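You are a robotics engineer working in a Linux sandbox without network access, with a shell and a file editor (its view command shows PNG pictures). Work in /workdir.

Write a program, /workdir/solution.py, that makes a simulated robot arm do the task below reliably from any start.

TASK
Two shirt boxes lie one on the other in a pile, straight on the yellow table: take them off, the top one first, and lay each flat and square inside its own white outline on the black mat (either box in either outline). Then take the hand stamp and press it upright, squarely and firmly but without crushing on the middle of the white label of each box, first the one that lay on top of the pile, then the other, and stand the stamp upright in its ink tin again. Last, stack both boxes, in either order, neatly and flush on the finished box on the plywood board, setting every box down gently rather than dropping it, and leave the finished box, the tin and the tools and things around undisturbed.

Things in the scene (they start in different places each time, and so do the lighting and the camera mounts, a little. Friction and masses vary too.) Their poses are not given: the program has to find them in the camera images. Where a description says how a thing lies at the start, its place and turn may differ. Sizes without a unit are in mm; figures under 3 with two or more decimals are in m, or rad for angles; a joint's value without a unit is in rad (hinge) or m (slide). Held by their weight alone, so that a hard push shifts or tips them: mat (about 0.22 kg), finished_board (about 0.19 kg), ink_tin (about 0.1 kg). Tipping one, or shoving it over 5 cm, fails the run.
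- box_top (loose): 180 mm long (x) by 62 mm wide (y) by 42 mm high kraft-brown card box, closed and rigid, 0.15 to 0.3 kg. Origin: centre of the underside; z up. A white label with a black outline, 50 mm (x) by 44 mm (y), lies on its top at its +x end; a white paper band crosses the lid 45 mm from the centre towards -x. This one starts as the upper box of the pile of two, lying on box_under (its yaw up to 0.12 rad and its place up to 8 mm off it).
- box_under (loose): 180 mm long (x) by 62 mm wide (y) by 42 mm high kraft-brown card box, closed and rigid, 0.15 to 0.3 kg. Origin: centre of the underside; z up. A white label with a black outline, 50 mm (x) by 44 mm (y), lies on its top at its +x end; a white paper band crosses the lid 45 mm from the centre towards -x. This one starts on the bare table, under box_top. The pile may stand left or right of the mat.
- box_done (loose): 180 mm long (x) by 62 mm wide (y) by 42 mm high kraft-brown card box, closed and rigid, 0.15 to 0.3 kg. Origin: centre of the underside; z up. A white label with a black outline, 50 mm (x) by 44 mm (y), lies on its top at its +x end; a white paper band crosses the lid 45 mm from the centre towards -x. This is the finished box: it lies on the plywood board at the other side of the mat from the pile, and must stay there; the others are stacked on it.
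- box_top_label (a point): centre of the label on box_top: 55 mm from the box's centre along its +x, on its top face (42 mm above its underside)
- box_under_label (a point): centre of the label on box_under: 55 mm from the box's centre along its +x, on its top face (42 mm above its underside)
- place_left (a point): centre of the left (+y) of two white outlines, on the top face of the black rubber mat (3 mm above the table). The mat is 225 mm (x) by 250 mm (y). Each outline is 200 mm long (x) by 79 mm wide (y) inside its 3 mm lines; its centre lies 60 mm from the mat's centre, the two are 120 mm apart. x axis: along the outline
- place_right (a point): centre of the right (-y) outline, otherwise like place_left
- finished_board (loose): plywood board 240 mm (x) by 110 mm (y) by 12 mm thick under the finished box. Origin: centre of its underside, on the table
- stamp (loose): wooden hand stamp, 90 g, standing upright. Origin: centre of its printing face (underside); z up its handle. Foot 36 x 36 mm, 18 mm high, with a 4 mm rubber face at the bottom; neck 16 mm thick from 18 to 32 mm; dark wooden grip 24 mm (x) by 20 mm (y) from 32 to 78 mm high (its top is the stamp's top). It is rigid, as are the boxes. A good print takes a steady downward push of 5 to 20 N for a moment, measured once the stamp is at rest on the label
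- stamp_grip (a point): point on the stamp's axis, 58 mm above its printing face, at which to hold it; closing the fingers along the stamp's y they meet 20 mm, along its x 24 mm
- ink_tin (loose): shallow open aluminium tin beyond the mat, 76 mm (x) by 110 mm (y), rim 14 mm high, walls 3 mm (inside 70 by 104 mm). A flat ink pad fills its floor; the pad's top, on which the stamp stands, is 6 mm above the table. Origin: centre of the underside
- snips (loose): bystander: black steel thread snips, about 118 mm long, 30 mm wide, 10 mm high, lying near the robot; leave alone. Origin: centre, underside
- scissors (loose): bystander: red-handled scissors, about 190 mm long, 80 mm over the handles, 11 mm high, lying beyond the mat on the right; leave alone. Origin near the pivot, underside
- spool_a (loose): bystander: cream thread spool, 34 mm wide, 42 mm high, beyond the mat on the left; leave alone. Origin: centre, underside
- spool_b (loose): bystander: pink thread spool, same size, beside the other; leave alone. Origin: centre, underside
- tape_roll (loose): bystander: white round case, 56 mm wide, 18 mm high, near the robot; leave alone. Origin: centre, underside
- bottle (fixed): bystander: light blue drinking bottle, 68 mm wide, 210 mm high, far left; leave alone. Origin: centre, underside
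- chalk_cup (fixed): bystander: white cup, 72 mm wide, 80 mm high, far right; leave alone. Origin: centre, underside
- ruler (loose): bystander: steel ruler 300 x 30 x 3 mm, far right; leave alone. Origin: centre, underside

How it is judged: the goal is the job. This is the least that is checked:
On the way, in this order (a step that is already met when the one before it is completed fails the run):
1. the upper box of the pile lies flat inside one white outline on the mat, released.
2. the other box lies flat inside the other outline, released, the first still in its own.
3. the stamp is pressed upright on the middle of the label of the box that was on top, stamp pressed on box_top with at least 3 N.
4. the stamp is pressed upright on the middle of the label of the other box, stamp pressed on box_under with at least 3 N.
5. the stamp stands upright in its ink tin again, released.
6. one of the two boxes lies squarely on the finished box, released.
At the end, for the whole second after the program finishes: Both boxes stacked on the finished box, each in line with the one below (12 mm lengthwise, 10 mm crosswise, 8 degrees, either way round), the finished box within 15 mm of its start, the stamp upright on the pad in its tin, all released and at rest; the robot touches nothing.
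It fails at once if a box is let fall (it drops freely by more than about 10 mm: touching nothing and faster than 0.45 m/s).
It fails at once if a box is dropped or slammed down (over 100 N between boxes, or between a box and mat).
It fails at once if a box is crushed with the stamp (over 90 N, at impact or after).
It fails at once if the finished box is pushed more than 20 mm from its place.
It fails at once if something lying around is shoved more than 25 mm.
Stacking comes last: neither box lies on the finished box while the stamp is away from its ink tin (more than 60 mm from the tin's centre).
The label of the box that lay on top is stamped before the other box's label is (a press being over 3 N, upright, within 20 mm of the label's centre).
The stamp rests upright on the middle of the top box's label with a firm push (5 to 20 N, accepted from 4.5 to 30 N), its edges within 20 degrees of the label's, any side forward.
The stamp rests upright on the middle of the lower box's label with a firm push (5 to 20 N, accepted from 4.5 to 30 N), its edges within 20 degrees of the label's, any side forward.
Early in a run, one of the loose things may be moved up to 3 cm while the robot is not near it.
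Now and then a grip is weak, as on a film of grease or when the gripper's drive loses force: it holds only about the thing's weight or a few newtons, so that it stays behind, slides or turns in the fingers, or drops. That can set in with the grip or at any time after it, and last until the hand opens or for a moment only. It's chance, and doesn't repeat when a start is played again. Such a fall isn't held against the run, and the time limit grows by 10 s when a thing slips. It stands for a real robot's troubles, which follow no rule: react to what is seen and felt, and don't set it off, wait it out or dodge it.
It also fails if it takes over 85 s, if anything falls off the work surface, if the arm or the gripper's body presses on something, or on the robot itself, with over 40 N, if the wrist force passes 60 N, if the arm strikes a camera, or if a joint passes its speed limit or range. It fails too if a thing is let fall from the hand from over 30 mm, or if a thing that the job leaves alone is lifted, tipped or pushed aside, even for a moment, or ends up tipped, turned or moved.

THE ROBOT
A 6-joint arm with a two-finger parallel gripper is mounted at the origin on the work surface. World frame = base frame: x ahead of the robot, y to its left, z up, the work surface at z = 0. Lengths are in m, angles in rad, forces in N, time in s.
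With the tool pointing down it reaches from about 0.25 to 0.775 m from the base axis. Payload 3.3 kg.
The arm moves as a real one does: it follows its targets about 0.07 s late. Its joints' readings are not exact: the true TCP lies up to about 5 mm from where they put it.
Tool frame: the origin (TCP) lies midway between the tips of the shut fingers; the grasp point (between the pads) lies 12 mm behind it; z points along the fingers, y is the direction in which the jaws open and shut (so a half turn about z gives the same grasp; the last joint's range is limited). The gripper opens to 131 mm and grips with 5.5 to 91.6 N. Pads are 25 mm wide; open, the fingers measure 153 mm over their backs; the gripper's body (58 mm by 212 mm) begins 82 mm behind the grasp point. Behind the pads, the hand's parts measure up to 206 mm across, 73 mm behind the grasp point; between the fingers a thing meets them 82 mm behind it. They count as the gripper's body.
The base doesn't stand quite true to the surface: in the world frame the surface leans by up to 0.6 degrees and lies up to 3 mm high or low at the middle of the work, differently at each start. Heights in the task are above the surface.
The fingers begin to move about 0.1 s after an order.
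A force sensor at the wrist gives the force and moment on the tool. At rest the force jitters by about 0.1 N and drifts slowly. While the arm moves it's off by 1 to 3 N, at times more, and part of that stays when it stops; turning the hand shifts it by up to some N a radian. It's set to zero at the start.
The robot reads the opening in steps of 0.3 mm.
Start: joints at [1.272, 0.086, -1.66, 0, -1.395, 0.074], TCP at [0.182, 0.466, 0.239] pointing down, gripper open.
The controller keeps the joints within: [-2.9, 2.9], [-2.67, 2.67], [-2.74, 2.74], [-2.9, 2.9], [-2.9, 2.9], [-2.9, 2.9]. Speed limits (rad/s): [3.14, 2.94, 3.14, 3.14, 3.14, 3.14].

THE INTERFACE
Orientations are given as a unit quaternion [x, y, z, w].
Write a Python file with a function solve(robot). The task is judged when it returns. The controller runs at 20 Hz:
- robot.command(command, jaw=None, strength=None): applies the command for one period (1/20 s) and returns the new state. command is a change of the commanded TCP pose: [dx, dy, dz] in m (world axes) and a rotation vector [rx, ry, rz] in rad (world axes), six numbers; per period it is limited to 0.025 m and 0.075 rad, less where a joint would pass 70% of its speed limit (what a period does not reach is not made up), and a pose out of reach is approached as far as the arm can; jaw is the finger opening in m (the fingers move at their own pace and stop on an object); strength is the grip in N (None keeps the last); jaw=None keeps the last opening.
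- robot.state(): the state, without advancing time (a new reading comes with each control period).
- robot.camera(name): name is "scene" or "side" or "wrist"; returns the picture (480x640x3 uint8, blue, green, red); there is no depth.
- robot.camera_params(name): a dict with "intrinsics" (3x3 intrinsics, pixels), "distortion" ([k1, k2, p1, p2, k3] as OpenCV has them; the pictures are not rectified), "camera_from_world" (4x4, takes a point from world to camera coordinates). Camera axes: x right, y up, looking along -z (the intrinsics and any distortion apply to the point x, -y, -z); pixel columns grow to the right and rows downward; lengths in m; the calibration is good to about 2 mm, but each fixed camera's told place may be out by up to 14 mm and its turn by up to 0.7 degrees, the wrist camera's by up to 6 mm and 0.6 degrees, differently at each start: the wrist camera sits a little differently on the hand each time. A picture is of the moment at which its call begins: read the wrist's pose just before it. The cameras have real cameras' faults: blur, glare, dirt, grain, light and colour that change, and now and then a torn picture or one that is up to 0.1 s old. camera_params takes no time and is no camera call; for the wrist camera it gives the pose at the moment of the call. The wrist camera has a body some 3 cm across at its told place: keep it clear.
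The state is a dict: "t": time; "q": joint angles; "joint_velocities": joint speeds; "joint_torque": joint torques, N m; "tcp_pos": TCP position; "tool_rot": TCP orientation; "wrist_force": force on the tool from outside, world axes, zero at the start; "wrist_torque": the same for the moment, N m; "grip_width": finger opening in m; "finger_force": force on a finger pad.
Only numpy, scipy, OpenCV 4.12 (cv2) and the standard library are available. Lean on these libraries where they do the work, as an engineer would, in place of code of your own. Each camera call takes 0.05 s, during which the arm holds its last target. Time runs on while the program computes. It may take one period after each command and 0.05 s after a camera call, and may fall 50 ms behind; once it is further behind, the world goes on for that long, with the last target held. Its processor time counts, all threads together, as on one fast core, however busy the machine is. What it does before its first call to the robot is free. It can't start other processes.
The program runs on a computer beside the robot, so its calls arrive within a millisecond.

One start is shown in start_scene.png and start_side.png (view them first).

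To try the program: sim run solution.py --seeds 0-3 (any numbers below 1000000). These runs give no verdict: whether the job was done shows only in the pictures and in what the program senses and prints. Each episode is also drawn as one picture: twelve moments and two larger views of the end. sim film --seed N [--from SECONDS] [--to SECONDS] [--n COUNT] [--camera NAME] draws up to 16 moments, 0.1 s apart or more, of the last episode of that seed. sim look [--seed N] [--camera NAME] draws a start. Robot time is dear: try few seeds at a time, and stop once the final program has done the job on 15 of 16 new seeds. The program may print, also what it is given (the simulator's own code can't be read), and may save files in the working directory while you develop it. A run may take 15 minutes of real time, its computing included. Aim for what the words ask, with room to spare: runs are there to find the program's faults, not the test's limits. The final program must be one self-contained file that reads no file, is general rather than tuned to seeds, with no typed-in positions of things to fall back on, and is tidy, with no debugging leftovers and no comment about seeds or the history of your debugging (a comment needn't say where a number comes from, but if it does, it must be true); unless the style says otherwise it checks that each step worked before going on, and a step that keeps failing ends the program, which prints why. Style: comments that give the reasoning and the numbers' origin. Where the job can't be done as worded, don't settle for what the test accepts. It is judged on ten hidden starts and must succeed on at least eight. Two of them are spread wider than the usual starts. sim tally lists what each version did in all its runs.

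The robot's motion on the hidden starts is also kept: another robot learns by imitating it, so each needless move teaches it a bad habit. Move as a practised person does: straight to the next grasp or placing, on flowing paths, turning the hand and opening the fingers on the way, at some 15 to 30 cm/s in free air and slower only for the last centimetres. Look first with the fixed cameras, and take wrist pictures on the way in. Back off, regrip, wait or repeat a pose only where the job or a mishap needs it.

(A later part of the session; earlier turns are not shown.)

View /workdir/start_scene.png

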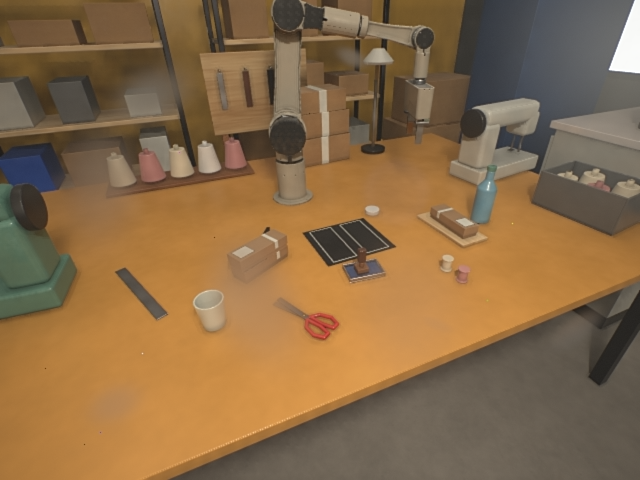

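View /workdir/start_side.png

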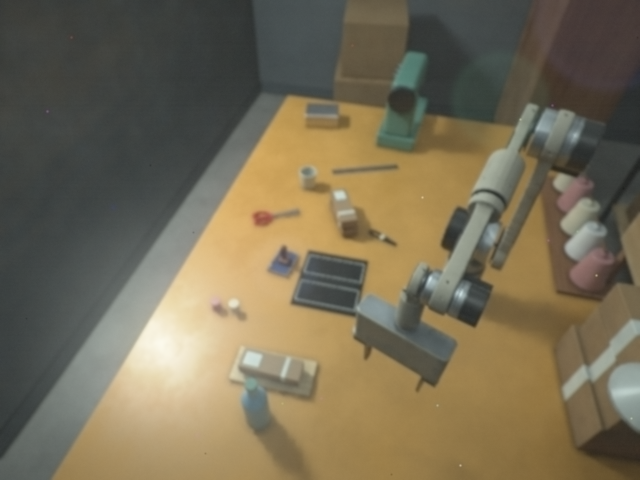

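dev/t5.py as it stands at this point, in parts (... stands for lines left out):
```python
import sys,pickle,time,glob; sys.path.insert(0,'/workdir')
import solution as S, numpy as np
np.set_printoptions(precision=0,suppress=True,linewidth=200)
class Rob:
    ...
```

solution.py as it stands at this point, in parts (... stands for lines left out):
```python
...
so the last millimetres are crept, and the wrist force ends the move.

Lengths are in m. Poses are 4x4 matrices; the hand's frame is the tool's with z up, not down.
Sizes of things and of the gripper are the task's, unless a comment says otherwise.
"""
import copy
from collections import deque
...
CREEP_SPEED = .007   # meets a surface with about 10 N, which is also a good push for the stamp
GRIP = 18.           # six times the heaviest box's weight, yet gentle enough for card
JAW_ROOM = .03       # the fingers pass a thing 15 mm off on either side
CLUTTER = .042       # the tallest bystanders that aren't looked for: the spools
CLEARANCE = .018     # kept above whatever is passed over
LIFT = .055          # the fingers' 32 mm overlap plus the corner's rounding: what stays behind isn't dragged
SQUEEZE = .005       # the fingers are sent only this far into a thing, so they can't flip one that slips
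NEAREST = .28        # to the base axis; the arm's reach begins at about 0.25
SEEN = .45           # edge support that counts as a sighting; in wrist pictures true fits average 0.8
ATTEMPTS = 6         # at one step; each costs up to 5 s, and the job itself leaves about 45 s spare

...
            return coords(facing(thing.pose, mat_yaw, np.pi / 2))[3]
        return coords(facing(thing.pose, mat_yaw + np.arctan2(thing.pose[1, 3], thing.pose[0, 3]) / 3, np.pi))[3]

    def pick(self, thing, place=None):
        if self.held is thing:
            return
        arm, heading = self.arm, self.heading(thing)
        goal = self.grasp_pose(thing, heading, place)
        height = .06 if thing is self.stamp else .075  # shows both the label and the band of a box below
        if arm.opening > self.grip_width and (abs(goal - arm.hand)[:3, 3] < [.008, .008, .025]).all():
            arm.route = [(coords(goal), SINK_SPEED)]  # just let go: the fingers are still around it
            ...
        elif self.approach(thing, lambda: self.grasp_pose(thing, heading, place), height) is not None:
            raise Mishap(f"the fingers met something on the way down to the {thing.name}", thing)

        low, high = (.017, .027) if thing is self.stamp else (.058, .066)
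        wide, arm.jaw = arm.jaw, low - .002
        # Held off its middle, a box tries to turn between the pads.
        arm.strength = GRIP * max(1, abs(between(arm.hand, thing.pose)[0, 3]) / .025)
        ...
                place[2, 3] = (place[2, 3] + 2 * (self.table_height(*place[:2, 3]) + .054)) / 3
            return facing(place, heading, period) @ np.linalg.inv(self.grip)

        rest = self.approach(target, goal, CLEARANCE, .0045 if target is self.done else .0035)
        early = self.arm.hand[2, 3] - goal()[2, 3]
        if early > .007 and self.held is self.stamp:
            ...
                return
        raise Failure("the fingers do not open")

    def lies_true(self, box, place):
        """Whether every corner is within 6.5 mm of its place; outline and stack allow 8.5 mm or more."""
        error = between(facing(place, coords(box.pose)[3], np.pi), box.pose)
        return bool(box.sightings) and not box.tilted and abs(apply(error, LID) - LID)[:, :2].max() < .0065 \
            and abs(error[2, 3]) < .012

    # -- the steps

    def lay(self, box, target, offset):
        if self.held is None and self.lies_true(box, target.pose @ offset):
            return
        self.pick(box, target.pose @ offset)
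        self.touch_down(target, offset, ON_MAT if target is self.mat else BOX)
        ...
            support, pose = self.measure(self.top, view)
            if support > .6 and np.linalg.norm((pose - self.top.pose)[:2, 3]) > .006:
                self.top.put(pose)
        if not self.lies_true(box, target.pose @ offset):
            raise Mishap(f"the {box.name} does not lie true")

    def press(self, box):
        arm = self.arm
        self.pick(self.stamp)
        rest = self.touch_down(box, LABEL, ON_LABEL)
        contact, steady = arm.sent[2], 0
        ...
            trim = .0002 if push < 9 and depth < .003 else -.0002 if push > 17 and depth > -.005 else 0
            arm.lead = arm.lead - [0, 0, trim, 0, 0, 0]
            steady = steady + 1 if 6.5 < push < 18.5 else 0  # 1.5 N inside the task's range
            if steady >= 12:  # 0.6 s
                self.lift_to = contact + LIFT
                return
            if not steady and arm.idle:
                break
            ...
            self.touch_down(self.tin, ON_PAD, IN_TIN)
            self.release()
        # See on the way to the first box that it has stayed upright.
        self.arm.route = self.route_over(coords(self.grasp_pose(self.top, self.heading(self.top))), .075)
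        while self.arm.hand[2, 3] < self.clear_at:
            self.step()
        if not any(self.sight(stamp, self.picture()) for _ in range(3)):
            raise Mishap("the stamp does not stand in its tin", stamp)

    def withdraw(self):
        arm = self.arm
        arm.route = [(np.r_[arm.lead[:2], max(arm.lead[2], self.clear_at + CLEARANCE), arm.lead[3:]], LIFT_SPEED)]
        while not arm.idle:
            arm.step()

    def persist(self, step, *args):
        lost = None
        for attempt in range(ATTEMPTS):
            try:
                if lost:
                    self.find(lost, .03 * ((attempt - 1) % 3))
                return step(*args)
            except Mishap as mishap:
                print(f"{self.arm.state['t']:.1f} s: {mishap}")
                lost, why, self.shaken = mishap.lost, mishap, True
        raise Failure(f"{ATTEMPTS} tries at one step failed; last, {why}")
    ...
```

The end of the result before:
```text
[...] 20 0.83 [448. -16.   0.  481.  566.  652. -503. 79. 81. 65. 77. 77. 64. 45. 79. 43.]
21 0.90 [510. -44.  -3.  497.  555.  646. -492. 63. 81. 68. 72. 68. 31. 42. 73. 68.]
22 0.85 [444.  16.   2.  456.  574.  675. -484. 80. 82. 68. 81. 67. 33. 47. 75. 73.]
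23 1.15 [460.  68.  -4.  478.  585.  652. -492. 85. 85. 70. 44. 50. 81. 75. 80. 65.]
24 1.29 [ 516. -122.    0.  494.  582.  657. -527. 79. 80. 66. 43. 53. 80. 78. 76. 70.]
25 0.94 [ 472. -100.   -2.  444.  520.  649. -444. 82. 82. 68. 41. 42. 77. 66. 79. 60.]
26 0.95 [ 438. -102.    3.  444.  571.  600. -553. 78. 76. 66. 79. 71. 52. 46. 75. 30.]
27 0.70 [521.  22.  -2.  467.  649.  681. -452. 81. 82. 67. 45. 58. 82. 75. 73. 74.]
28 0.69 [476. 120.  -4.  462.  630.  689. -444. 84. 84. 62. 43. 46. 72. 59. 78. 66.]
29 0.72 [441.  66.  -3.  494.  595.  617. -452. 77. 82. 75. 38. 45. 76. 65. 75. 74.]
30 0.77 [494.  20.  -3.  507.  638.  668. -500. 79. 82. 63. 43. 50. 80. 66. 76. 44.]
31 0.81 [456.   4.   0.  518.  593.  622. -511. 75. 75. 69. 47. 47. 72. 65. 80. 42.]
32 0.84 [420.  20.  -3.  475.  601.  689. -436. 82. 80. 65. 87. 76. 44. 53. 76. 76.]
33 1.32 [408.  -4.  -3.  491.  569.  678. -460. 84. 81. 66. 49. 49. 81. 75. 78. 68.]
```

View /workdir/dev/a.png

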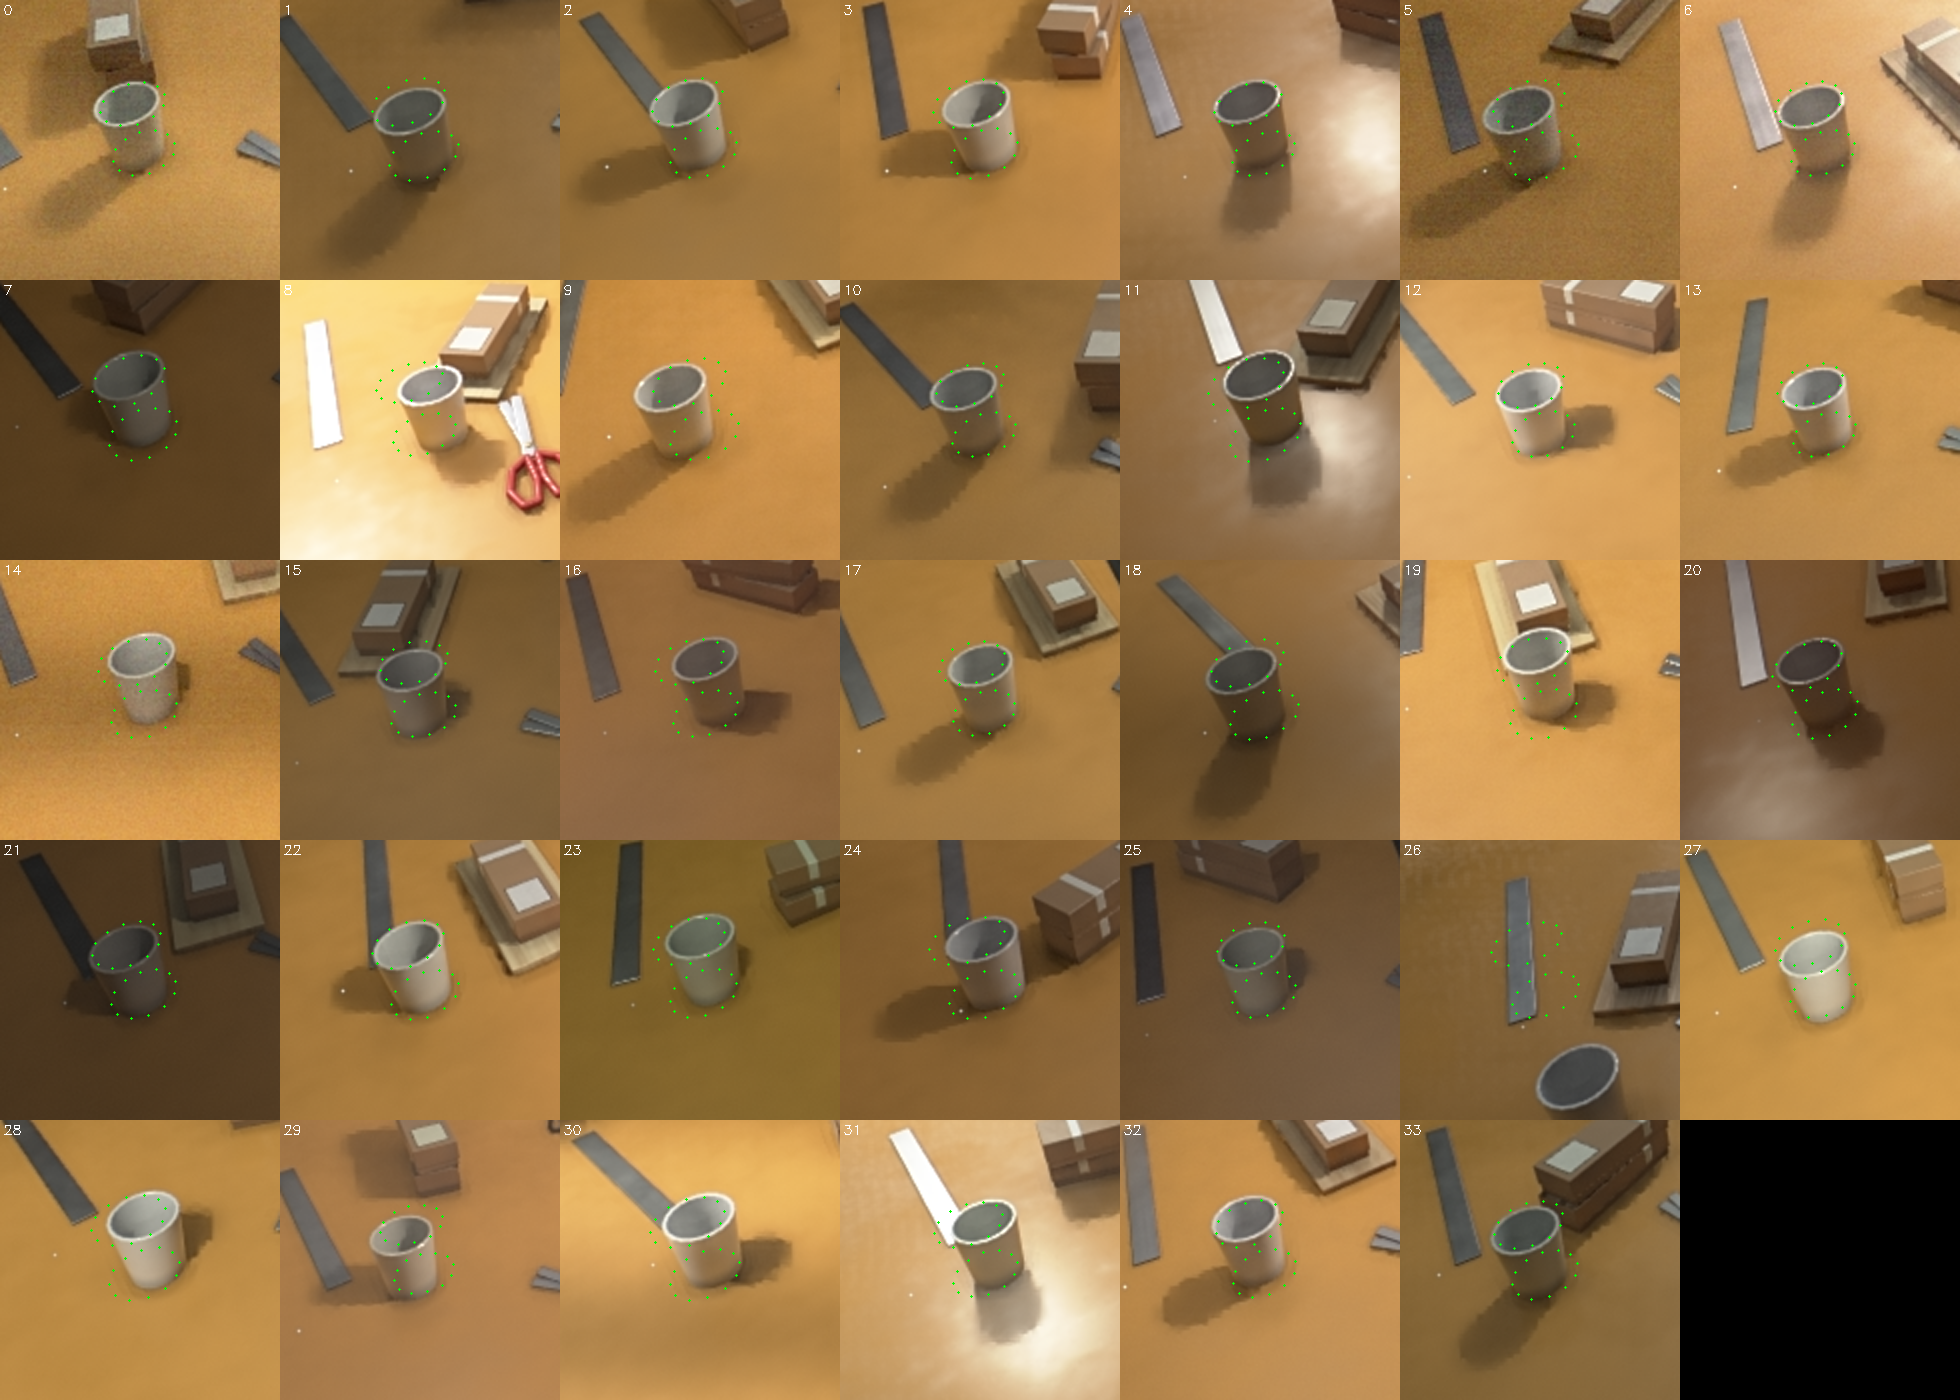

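```bash
cd /workdir && sed -n '/^# -* finding things/,/^class Arm/p' solution.py
```

```text
# ---------------------------------------------------------------- finding things in pictures

class View:
    """A camera's geometry, its picture (if one was taken), and which pixels can be used."""

    def __init__(self, params, image=None, hand=None):
        self.K, self.distortion = params["intrinsics"], params["distortion"]
        self.T = np.diag([1., -1, -1, 1]) @ params["camera_from_world"]
        self.image = None if image is None else cv2.GaussianBlur(image, (3, 3), .6).astype(np.float32)
        self.clear = np.ones((480, 640), np.uint8)
        self.hand = hand
        self.rewind, self.interval = np.eye(4), PERIOD  # takes the hand back by `interval` seconds

    def project(self, points):
        """Like cv2.projectPoints for these cameras (k1 and k2 only), without its costly Jacobian."""
        p = apply(self.T, points)
        n = p[..., :2] / np.maximum(p[..., 2:], .01)
        if self.distortion.any():
            r2 = (n * n).sum(-1, keepdims=True)
            n = n * (1 + r2 * (self.distortion[0] + r2 * self.distortion[1]))
        return n * self.K.diagonal()[:2] + self.K[:2, 2]

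    def behind(self, *solids):
        """A copy of the view in which whatever these convex solids cover counts as unseen."""
        view = copy.copy(self)
        view.clear = self.clear.copy()
        for corners in solids:
            hull = cv2.convexHull(self.project(corners).round().astype(np.int32))
            cv2.fillConvexPoly(view.clear, hull, 0)
            cv2.polylines(view.clear, [hull], True, 0, 4)
        return view

    def colours(self, pixels):
        return cv2.remap(self.image, pixels.astype(np.float32), None, cv2.INTER_LINEAR)

    def sees(self, pixels):
        return cv2.remap(self.clear, pixels.astype(np.float32), None, cv2.INTER_NEAREST)

    def share(self, shape, pose):
        """The share of a thing's edges that is in sight."""
        return self.sees(self.project(apply(pose, shape.edges[None, :, :3]))).mean()


def template(shape, pose, eye, cell, n):
    """Colours and mask (n x n cells) of a shape seen from `eye` and laid onto its level."""
    level = pose[2, 3] + shape.level
    canvas = np.empty((2 * n, 2 * n, 3), np.float32)
    canvas[:] = shape.parts[0][1] if shape.ground is None else shape.ground
    mask = np.zeros((2 * n, 2 * n), np.uint8)
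    for index, (corners, top, side) in enumerate(shape.parts):
        p = apply(pose, corners)
        p = eye[:2] + (p[:, :2] - eye[:2]) * (eye[2] - level) / (eye[2] - p[:, 2:])
        p = (((p - pose[:2, 3]) * 2 / cell + n + .5) * 16).astype(np.int32)
        hull = cv2.convexHull(p)
        cv2.fillConvexPoly(canvas, hull, side.tolist(), shift=4)
        cv2.fillConvexPoly(canvas, p[:len(p) // 2], top.tolist(), shift=4)
        cv2.fillConvexPoly(mask, hull, 1, shift=4)
        if index == 0 and shape.ground is not None:
            cv2.polylines(mask, [hull], True, 1, 9, shift=4)  # takes in two cells of the ground
    if shape.ground is None:  # or the unknown ground would bleed in
        mask = cv2.erode(mask, np.ones((5, 5), np.uint8))
    canvas = cv2.resize(canvas, (n, n), interpolation=cv2.INTER_AREA)
    return cv2.GaussianBlur(canvas, (3, 3), .7), np.ascontiguousarray(mask[::2, ::2])


def search(views, shape, centre, reach, yaws, cell=None, share=.4):
    """Score (at most 1) and pose of the best match to a level shape within `reach` of `centre`.

    The score is the normalised correlation over the cells that are both in the template and in
    sight, less if these are under `share` of the template. cv2.matchTemplate can't mask the picture,
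    so the sums come from Fourier transforms.
    """
    cell = cell or shape.cell
    window = np.arange(-int(reach / cell), int(reach / cell) + 1)
    n = 2 * fft.next_fast_len(int((reach + shape.radius) / cell) + 1, real=True)
    axis = (np.arange(n) - n // 2) * cell
    plane = np.dstack([*np.meshgrid(axis, axis), np.full((n, n), shape.level)]) + centre

    def spectra(colours, mask):
        c = (colours - np.float32(cv2.mean(colours, mask)[:3])).transpose(2, 0, 1) * mask
        c -= shape.shading * c.mean(0)
        return fft.rfft2(np.concatenate([mask[None], (c * c).sum(0)[None], c]))

    pictures = []
    for view in views:
        pixels = view.project(plane)
        pictures.append((spectra(np.log(view.colours(pixels) + 12), view.sees(pixels)),
                         np.linalg.inv(view.T)[:3, 3]))
    matches = []
    for yaw in yaws:
        total = 0.
        for P, eye in pictures:
            colours, mask = template(shape, frame(*centre, yaw), eye, cell, n)
            T = spectra(colours, mask).conj()
            sums = fft.irfft2(np.concatenate([P * T[0], T[1:] * P[0], (P[2:] * T[2:]).sum(0)[None]]))
            sums = sums[:, window[:, None], window]
            count, pp, p, tt, t, pt = np.maximum(sums[0], 1), sums[1], sums[2:5], sums[5], sums[6:9], sums[9]
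            grain = .003 * count  # keeps blank patches from matching by chance
            spread = (pp - (p * p).sum(0) / count + grain) * (tt - (t * t).sum(0) / count + grain)
            score = (pt - (p * t).sum(0) / count) / np.sqrt(np.maximum(spread, 1e-6))
            score *= np.minimum(1, count / (share * mask.sum()))
            if len(views) > 1:  # cameras may disagree by a cell
                score = .1 * score + .9 * ndimage.maximum_filter(score, 3)
            total += score / len(views)
        row, col = np.unravel_index(total.argmax(), total.shape)
        matches.append((total[row, col], frame(*centre + [window[col] * cell, window[row] * cell, 0], yaw)))
    return best(matches)


def fit(view, edges, pose, freedom, spans=(8, 4, 2)):
    """Support (0 to 1) and pose of `edges` moved onto the picture's edges.

    `freedom` is how far each of the pose's own six coordinates may be off; 0 holds one fixed.
    Each round looks `span` pixels to either side of every edge point.
    """
    freedom = np.array(freedom, float)
    axes = np.diag(freedom)[freedom > 0]
    u = np.zeros(len(axes))
    for span in spans:
        T = pose @ frame(*u @ axes)
        pixels = view.project(apply(T, edges[:, :3]))
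        along = view.project(apply(T, edges[:, :3] + .001 * edges[:, 3:6])) - pixels
        normal = along[:, ::-1] * [1, -1] / np.linalg.norm(along, axis=1, keepdims=True)
        steps = np.arange(-span - 2, span + 2.1, .5)
        across = pixels[:, None] + steps[:, None] * normal[:, None]
        clear = view.sees(across)
        seen = clear[:, abs(steps) < 1.6].all(1)
        if seen.sum() < 15:
            return 0., pose
        profile, pixels, normal, e = view.colours(across[seen]), pixels[seen], normal[seen], edges[seen]
        profile /= profile.mean(1, keepdims=True) + 12
        slope = 2 * ndimage.gaussian_filter1d(profile, 1., axis=1, order=1)
        ridge = -8 * ndimage.gaussian_filter1d(profile.mean(2), 2.2, axis=1, order=2)
        response = np.choose(e[:, 6:7].astype(int),
                             [np.sqrt((slope ** 2).mean(2)), slope.mean(2), slope[..., 2], ridge])
        # Clear edges give 0.06 or more. Of those the nearest is taken, not the strongest,
        # or the mat's white lines would win over a box's outline.
        peaks = response * (response == ndimage.maximum_filter1d(response, 3, axis=1)) * clear[seen]
        k = 4 + (np.tanh(peaks / .07) * np.exp(-.5 * (steps / span) ** 2))[:, 4:-4].argmax(1)
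        before, peak, after = (a[np.arange(len(k)), k + j] for a, j in ((response, -1), (peaks, 0), (response, 1)))
        vertex = np.clip((after - before) / np.maximum(2 * (2 * peak - before - after), 1e-6), -1, 1)
        found = pixels + (steps[k] + .5 * vertex)[:, None] * normal
        weight = e[:, 7] * np.clip(peak / .06, 0, 1)

        def miss(v):
            return ((view.project(apply(pose @ frame(*v @ axes), e[:, :3])) - found) * normal).sum(1)

        # Reweighted least squares: stray edges fade out while the pull towards `pose` stays whole.
        now = miss(u)
        J = np.column_stack([(miss(u + d) - now) / 1e-3 for d in 1e-3 * np.eye(len(u))])
        wanted = J @ u - now
        for scale in span / np.array([2, 4, 5, 5]):
            w = weight ** 2 / (1 + ((J @ u - wanted) / scale) ** 2)
            u = np.linalg.solve(J.T * w @ J + .5 * np.eye(len(u)), J.T * w @ wanted)
    # Edges of one direction alone fit just as well when slid along it, so the weaker direction counts.
    good, lengthwise = (abs(miss(u)) < .9) & (peak > .02), abs(e[:, 3]) > abs(e[:, 4])
    support = min(np.average(good[part], weights=e[part, 7]) for part in (lengthwise, ~lengthwise) if part.any())
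    return support, pose @ frame(*u @ axes)


def best(results):
    return max(results, key=lambda result: result[0])


def fit_close(view, pose, height_known):
    """Support and pose of a box between the fingers, which is within 2 cm of `pose`.

    The mat's lines run close beside it and can fake another height, so a known one isn't given up lightly.
    """
    level = 0., pose
    for shifts, spans in (((-.003, 0, .003), (3, 2, 2)), ((-.016, -.008, .008, .016), (8, 4, 2))):
        if level[0] < .5:
            level = best([level] + [fit(view, HELD_BOX_EDGES, pose @ frame(x), [.003, .003, 0, .03, 0, 0], spans)
                                    for x in shifts])
    free = best(fit(view, HELD_BOX_EDGES, start, [.003, .003, .003, .03, 0, 0], spans)
                for start, spans in ((level[1], (3, 2)), (pose, (8, 4, 2))))
    return free if free[0] > level[0] + (.25 if height_known else -.1) else level


class Thing:
    """Something on the table, and what is known of its pose."""

    LAGS = np.array([.005, .035, .065, .095])  # a picture may be up to 0.1 s old

    def __init__(self, name, shape, pose, period=2 * np.pi):
        self.name, self.shape, self.pose, self.period = name, shape, pose, period
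        self.sightings = deque(maxlen=4)
        self.fallen = self.tilted = False
        self.height = None  # once measured from close by, it is better than any sighting's

    def put(self, pose):
        """Take a pose found from close by with the hand at rest, in place of all earlier ones."""
        self.sightings.clear()
        self.height = pose[2, 3]
        self.note(pose, np.zeros(6), 0.)

    def note(self, pose, drift, distance):
        """Take in a sighting; says whether an earlier one bears it out.

        `drift` is how the pose changes per second of the picture's age. Each sighting is given the
        age that best reconciles it with the newest, at a cost if that is more than the least.
        A camera turned by 0.8 degrees errs by 1.4% of the distance, so near sightings count most;
        height shows only as size and errs about twice as much.
        """
        sigma = np.r_[np.array([1, 1, 2]) * (.001 + .014 * distance), .03, .04, .04]
        self.sightings.append((coords(pose) + self.LAGS[:, None] * drift, sigma ** 2 + (.015 * drift) ** 2))
        options, variance = map(np.array, zip(*self.sightings))
        options[..., 3] = options[-1, 0, 3] + wrap(options[..., 3] - options[-1, 0, 3], self.period)
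        stale, limit = 2. * (self.LAGS > self.LAGS[0]), 3 ** 2
        cost = ((options[-1][:, None, None] - options) ** 2 / (variance + variance[-1])[:, None]).sum(3) + stale
        cost = cost[np.argmin(np.minimum(cost.min(2), limit).sum(1) + stale)]
        agree, lag = np.flatnonzero(cost.min(1) < limit), cost.argmin(1)
        if len(agree) > 1 or len(options) == 1:
            self.pose = frame(*np.average(options[agree, lag[agree]], axis=0, weights=1 / variance[agree]))
        if self.height is not None:
            self.pose[2, 3] = self.height
        return len(agree) > 1

    def solids(self):
        return [apply(self.pose, corners) for corners, _, _ in self.shape.parts if np.ptp(corners[:, 2])]


# ---------------------------------------------------------------- moving

class Arm:
```

```bash
cd /workdir && python3 - <<'E'
s=open('solution.py').read()
def rep(a,b,n=1):
    global s
    assert s.count(a)==n,(s.count(a),a)
    s=s.replace(a,b)
rep('''Sizes of things and of the gripper are the task's, unless a comment says otherwise.
''','''Sizes of things and of the gripper are the task's, unless a comment says otherwise. Scores, supports
and pixel spans have no exact source: they were chosen on recorded camera pictures.
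''')
i=s.index("    def lies_true"); j=s.index("    # -- the steps")
s=s[:i]+'''    def misplacement(self, box, place):
        """How far the worst corner of a box is from where it would be at `place`, either way round."""
        error = between(facing(place, coords(box.pose)[3], np.pi), box.pose)
        if not box.sightings or box.tilted or abs(error[2, 3]) > .012:
            return np.inf
        return abs(apply(error, LID) - LID)[:, :2].max()

    def say(self, text):
        print(f"{self.arm.state['t']:.1f} s: {text}")

'''+s[j:]
rep("self.lies_true(box, target.pose @ offset):\n            return","self.misplacement(box, target.pose @ offset) < TRUE:\n            return")
rep('''        if not self.lies_true(box, target.pose @ offset):
            raise Mishap(f"the {box.name} does not lie true")
''','''        error = self.misplacement(box, target.pose @ offset)
        if error >= TRUE:
            raise Mishap(f"the {box.name} does not lie true")
        self.say(f"the {box.name} lies on the {target.name}, within {error * 1000:.1f} mm")
''')
rep("SEEN = .45","TRUE = .0065         # how far a box's corner may be out; outline and stack allow 8.5 mm or more\nSEEN = .45")
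rep('''                self.lift_to = contact + LIFT
''','''                self.say(f"the {box.name} is stamped with {push:.1f} N")
                self.lift_to = contact + LIFT
''')
rep('''stand in its tin", stamp)
''','''stand in its tin", stamp)
        self.say("the stamp stands in its tin")
''')
rep('''print(f"{self.arm.state['t']:.1f} s: {mishap}")''',"self.say(mishap)")
rep("CLUTTER = .042 ","OVERVIEW = .075      # above a grasp, high enough for the camera to see most of the box\nCLUTTER = .042 ")
rep("height = .06 if thing is self.stamp else .075  # shows both the label and the band of a box below","height = .06 if thing is self.stamp else OVERVIEW")
rep("self.heading(self.top))), .075)","self.heading(self.top))), OVERVIEW)")
rep('''        rest = self.approach(target, goal, CLEARANCE,''','''        # The margins cover how early a contact comes: up to about 3 mm, measured.
        rest = self.approach(target, goal, CLEARANCE,''')
rep('''        low, high = (.017, .027) if thing is self.stamp else (.058, .066)
''','''        low, high = (.017, .027) if thing is self.stamp else (.058, .066)  # around 20 or 24 mm, and 62 mm
''')
rep('''    def press(self, box):
''','''    def press(self, box):
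        """Stamp a label: a push of 5 to 20 N, aimed at 9 to 17 N and held for 0.6 s."""
''')
rep("if steady >= 12:  # 0.6 s","if steady >= 12:")
rep('''    def lay(self, box, target, offset):
''','''    def lay(self, box, target, offset):
        """Move a box to `offset` from the target, unless it lies there already."""
''')
rep('''    def persist(self, step, *args):
''','''    def persist(self, step, *args):
        """Do a step, trying again after each mishap from the state that it left."""
''')
rep('''    def pick(self, thing, place=None):
''','''    def pick(self, thing, place=None):
        """Grip a thing, unless it is held already, and measure how it sits in the fingers."""
''')
rep('''        self.fallen = self.tilted = False
        self.height''','''        self.fallen = self.tilted = False  # found after a mishap; lying aslant
        self.height''')
open('solution.py','w').write(s)
E
awk 'length>120' solution.py; python3 -c "import solution"; sim run solution.py --seeds 100-107 | cut -c1-170
```

```text
seed 100: ran (43.42 s, 0.22 s of it while the program computed)
  peaks (forces smoothed over 0.04 s; joint_speed as a share of its limit): {'wrist_N': 14.65, 'joint_speed': 0.33}
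  printed:
    8.9 s: the top box lies on the mat, within 0.6 mm
    15.8 s: the lower box lies on the mat, within 1.0 mm
    18.6 s: the stamp stayed behind
    23.4 s: the top box is stamped with 13.4 N
    26.3 s: the lower box is stamped with 11.1 N
    29.8 s: the stamp stands in its tin
    34.6 s: the top box lies on the finished box, within 1.9 mm
    41.4 s: the lower box lies on the top box, within 0.1 mm
seed 101: ran (38.24 s, 0.44 s of it while the program computed)
  peaks (forces smoothed over 0.04 s; joint_speed as a share of its limit): {'wrist_N': 10.65, 'joint_speed': 0.6}
  printed:
    9.0 s: the top box lies on the mat, within 3.9 mm
    15.5 s: the lower box lies on the mat, within 0.7 mm
    20.6 s: the top box is stamped with 10.9 N
    23.0 s: the lower box is stamped with 10.6 N
    26.1 s: the stamp stands in its tin
    31.1 s: the top box lies on the finished box, within 0.7 mm
    36.2 s: the lower box lies on the top box, within 1.5 mm
seed 102: ran (39.73 s, 0.43 s of it while the program computed)
  peaks (forces smoothed over 0.04 s; joint_speed as a share of its limit): {'wrist_N': 13.36, 'joint_speed': 0.5}
  printed:
    9.3 s: the top box lies on the mat, within 2.3 mm
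    16.0 s: the lower box lies on the mat, within 0.8 mm
    21.3 s: the top box is stamped with 9.9 N
    23.7 s: the lower box is stamped with 11.4 N
    26.9 s: the stamp stands in its tin
    31.5 s: the top box lies on the finished box, within 0.4 mm
    37.7 s: the lower box lies on the top box, within 0.7 mm
seed 103: ran (35.16 s, 0.36 s of it while the program computed)
  peaks (forces smoothed over 0.04 s; joint_speed as a share of its limit): {'wrist_N': 13.51, 'joint_speed': 0.35}
  printed:
    7.3 s: the top box lies on the mat, within 1.1 mm
    13.5 s: the lower box lies on the mat, within 0.6 mm
    18.3 s: the top box is stamped with 10.0 N
    20.2 s: the lower box is stamped with 13.7 N
    22.9 s: the stamp stands in its tin
    27.5 s: the top box lies on the finished box, within 0.5 mm
    33.2 s: the lower box lies on the top box, within 0.5 mm
seed 104: ran (36.98 s, 0.53 s of it while the program computed)
  peaks (forces smoothed over 0.04 s; joint_speed as a share of its limit): {'wrist_N': 17.58, 'joint_speed': 0.26}
  printed:
    6.8 s: the top box lies on the mat, within 0.6 mm
    13.4 s: the lower box lies on the mat, within 0.6 mm
    18.5 s: the top box is stamped with 10.9 N
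    20.9 s: the lower box is stamped with 15.6 N
    23.9 s: the stamp stands in its tin
    28.6 s: the top box lies on the finished box, within 0.2 mm
    35.0 s: the lower box lies on the top box, within 0.2 mm
seed 105: ran (39.42 s, 0.32 s of it while the program computed)
  peaks (forces smoothed over 0.04 s; joint_speed as a share of its limit): {'wrist_N': 17.22, 'joint_speed': 0.51}
  printed:
    8.7 s: the top box lies on the mat, within 1.4 mm
    16.2 s: the lower box lies on the mat, within 0.6 mm
    21.4 s: the top box is stamped with 9.8 N
    23.8 s: the lower box is stamped with 16.9 N
    27.3 s: the stamp stands in its tin
    31.9 s: the top box lies on the finished box, within 0.3 mm
    37.4 s: the lower box lies on the top box, within 0.3 mm
seed 106: ran (43.39 s, 0.24 s of it while the program computed)
  peaks (forces smoothed over 0.04 s; joint_speed as a share of its limit): {'wrist_N': 10.68, 'joint_speed': 0.34}
  printed:
    3.6 s: the top box stayed behind
    8.6 s: the top box lies on the mat, within 1.9 mm
    15.1 s: the lower box lies on the mat, within 1.8 mm
    21.1 s: the stamp gave way in the fingers on the top box
    24.0 s: the top box is stamped with 11.3 N
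    26.6 s: the lower box is stamped with 11.1 N
    29.9 s: the stamp stands in its tin
    34.7 s: the top box lies on the finished box, within 0.1 mm
    41.4 s: the lower box lies on the top box, within 0.6 mm
seed 107: ran (47.24 s, 0.29 s of it while the program computed)
  peaks (forces smoothed over 0.04 s; joint_speed as a share of its limit): {'wrist_N': 13.6, 'joint_speed': 0.49}
  printed:
    5.1 s: the top box is not where it was last seen
    10.9 s: the top box lies on the mat, within 2.1 mm
    17.5 s: the lower box lies on the mat, within 0.8 mm
    23.8 s: the top box is stamped with 9.3 N
    26.6 s: the lower box is stamped with 11.1 N
    30.2 s: the stamp stands in its tin
    32.6 s: the top box stayed behind
    37.8 s: the top box lies on the finished box, within 1.1 mm
    45.2 s: the lower box lies on the top box, within 0.6 mm
seed 100 drawn, picture: /workdir/pics/film_76_100.png
seed 101 drawn, picture: /workdir/pics/film_76_101.png
seed 102 drawn, picture: /workdir/pics/film_76_102.png
seed 103 drawn, picture: /workdir/pics/film_76_103.png
seed 104 drawn, picture: /workdir/pics/film_76_104.png
seed 105 drawn, picture: /workdir/pics/film_76_105.png
seed 106 drawn, picture: /workdir/pics/film_76_106.png
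seed 107 drawn, picture: /workdir/pics/film_76_107.png
8 run
```

View /workdir/pics/film_76_107.png

```bash
cd /workdir; sim film --seed 107 --from 0 --to 6.5 --n 12 --camera wrist; sim film --seed 101 --from 8.8 --to 23.2 --n 1 --camera wrist; sim tally | tail -3
```

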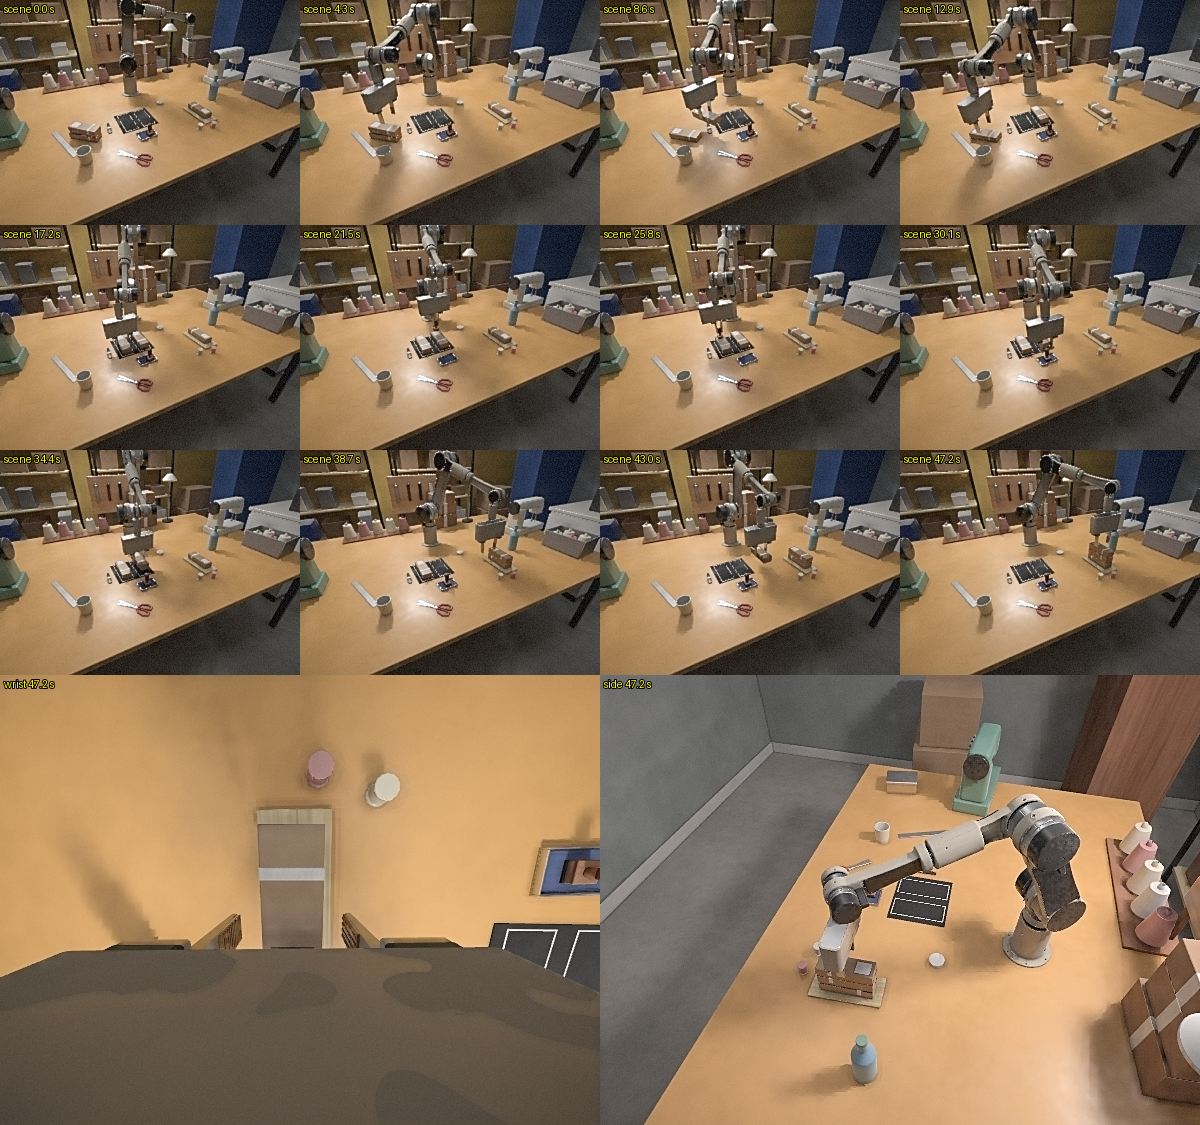

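```text
picture: /workdir/pics/part_1_107.png
picture: /workdir/pics/part_2_101.png
version 15, dev/logged.py: 4 runs, on seeds 30-33; peak wrist force 66 N, highest fall 4 mm, largest shift of a thing to be left alone 0 mm
version 16, dev/logged.py: 4 runs, on seeds 30-33; peak wrist force 51 N, highest fall 0 mm, largest shift of a thing to be left alone 2 mm
version 17, solution.py as it stands: 8 runs, on seeds 100-107; peak wrist force 18 N, highest fall 1 mm, largest shift of a thing to be left alone 0 mm
```

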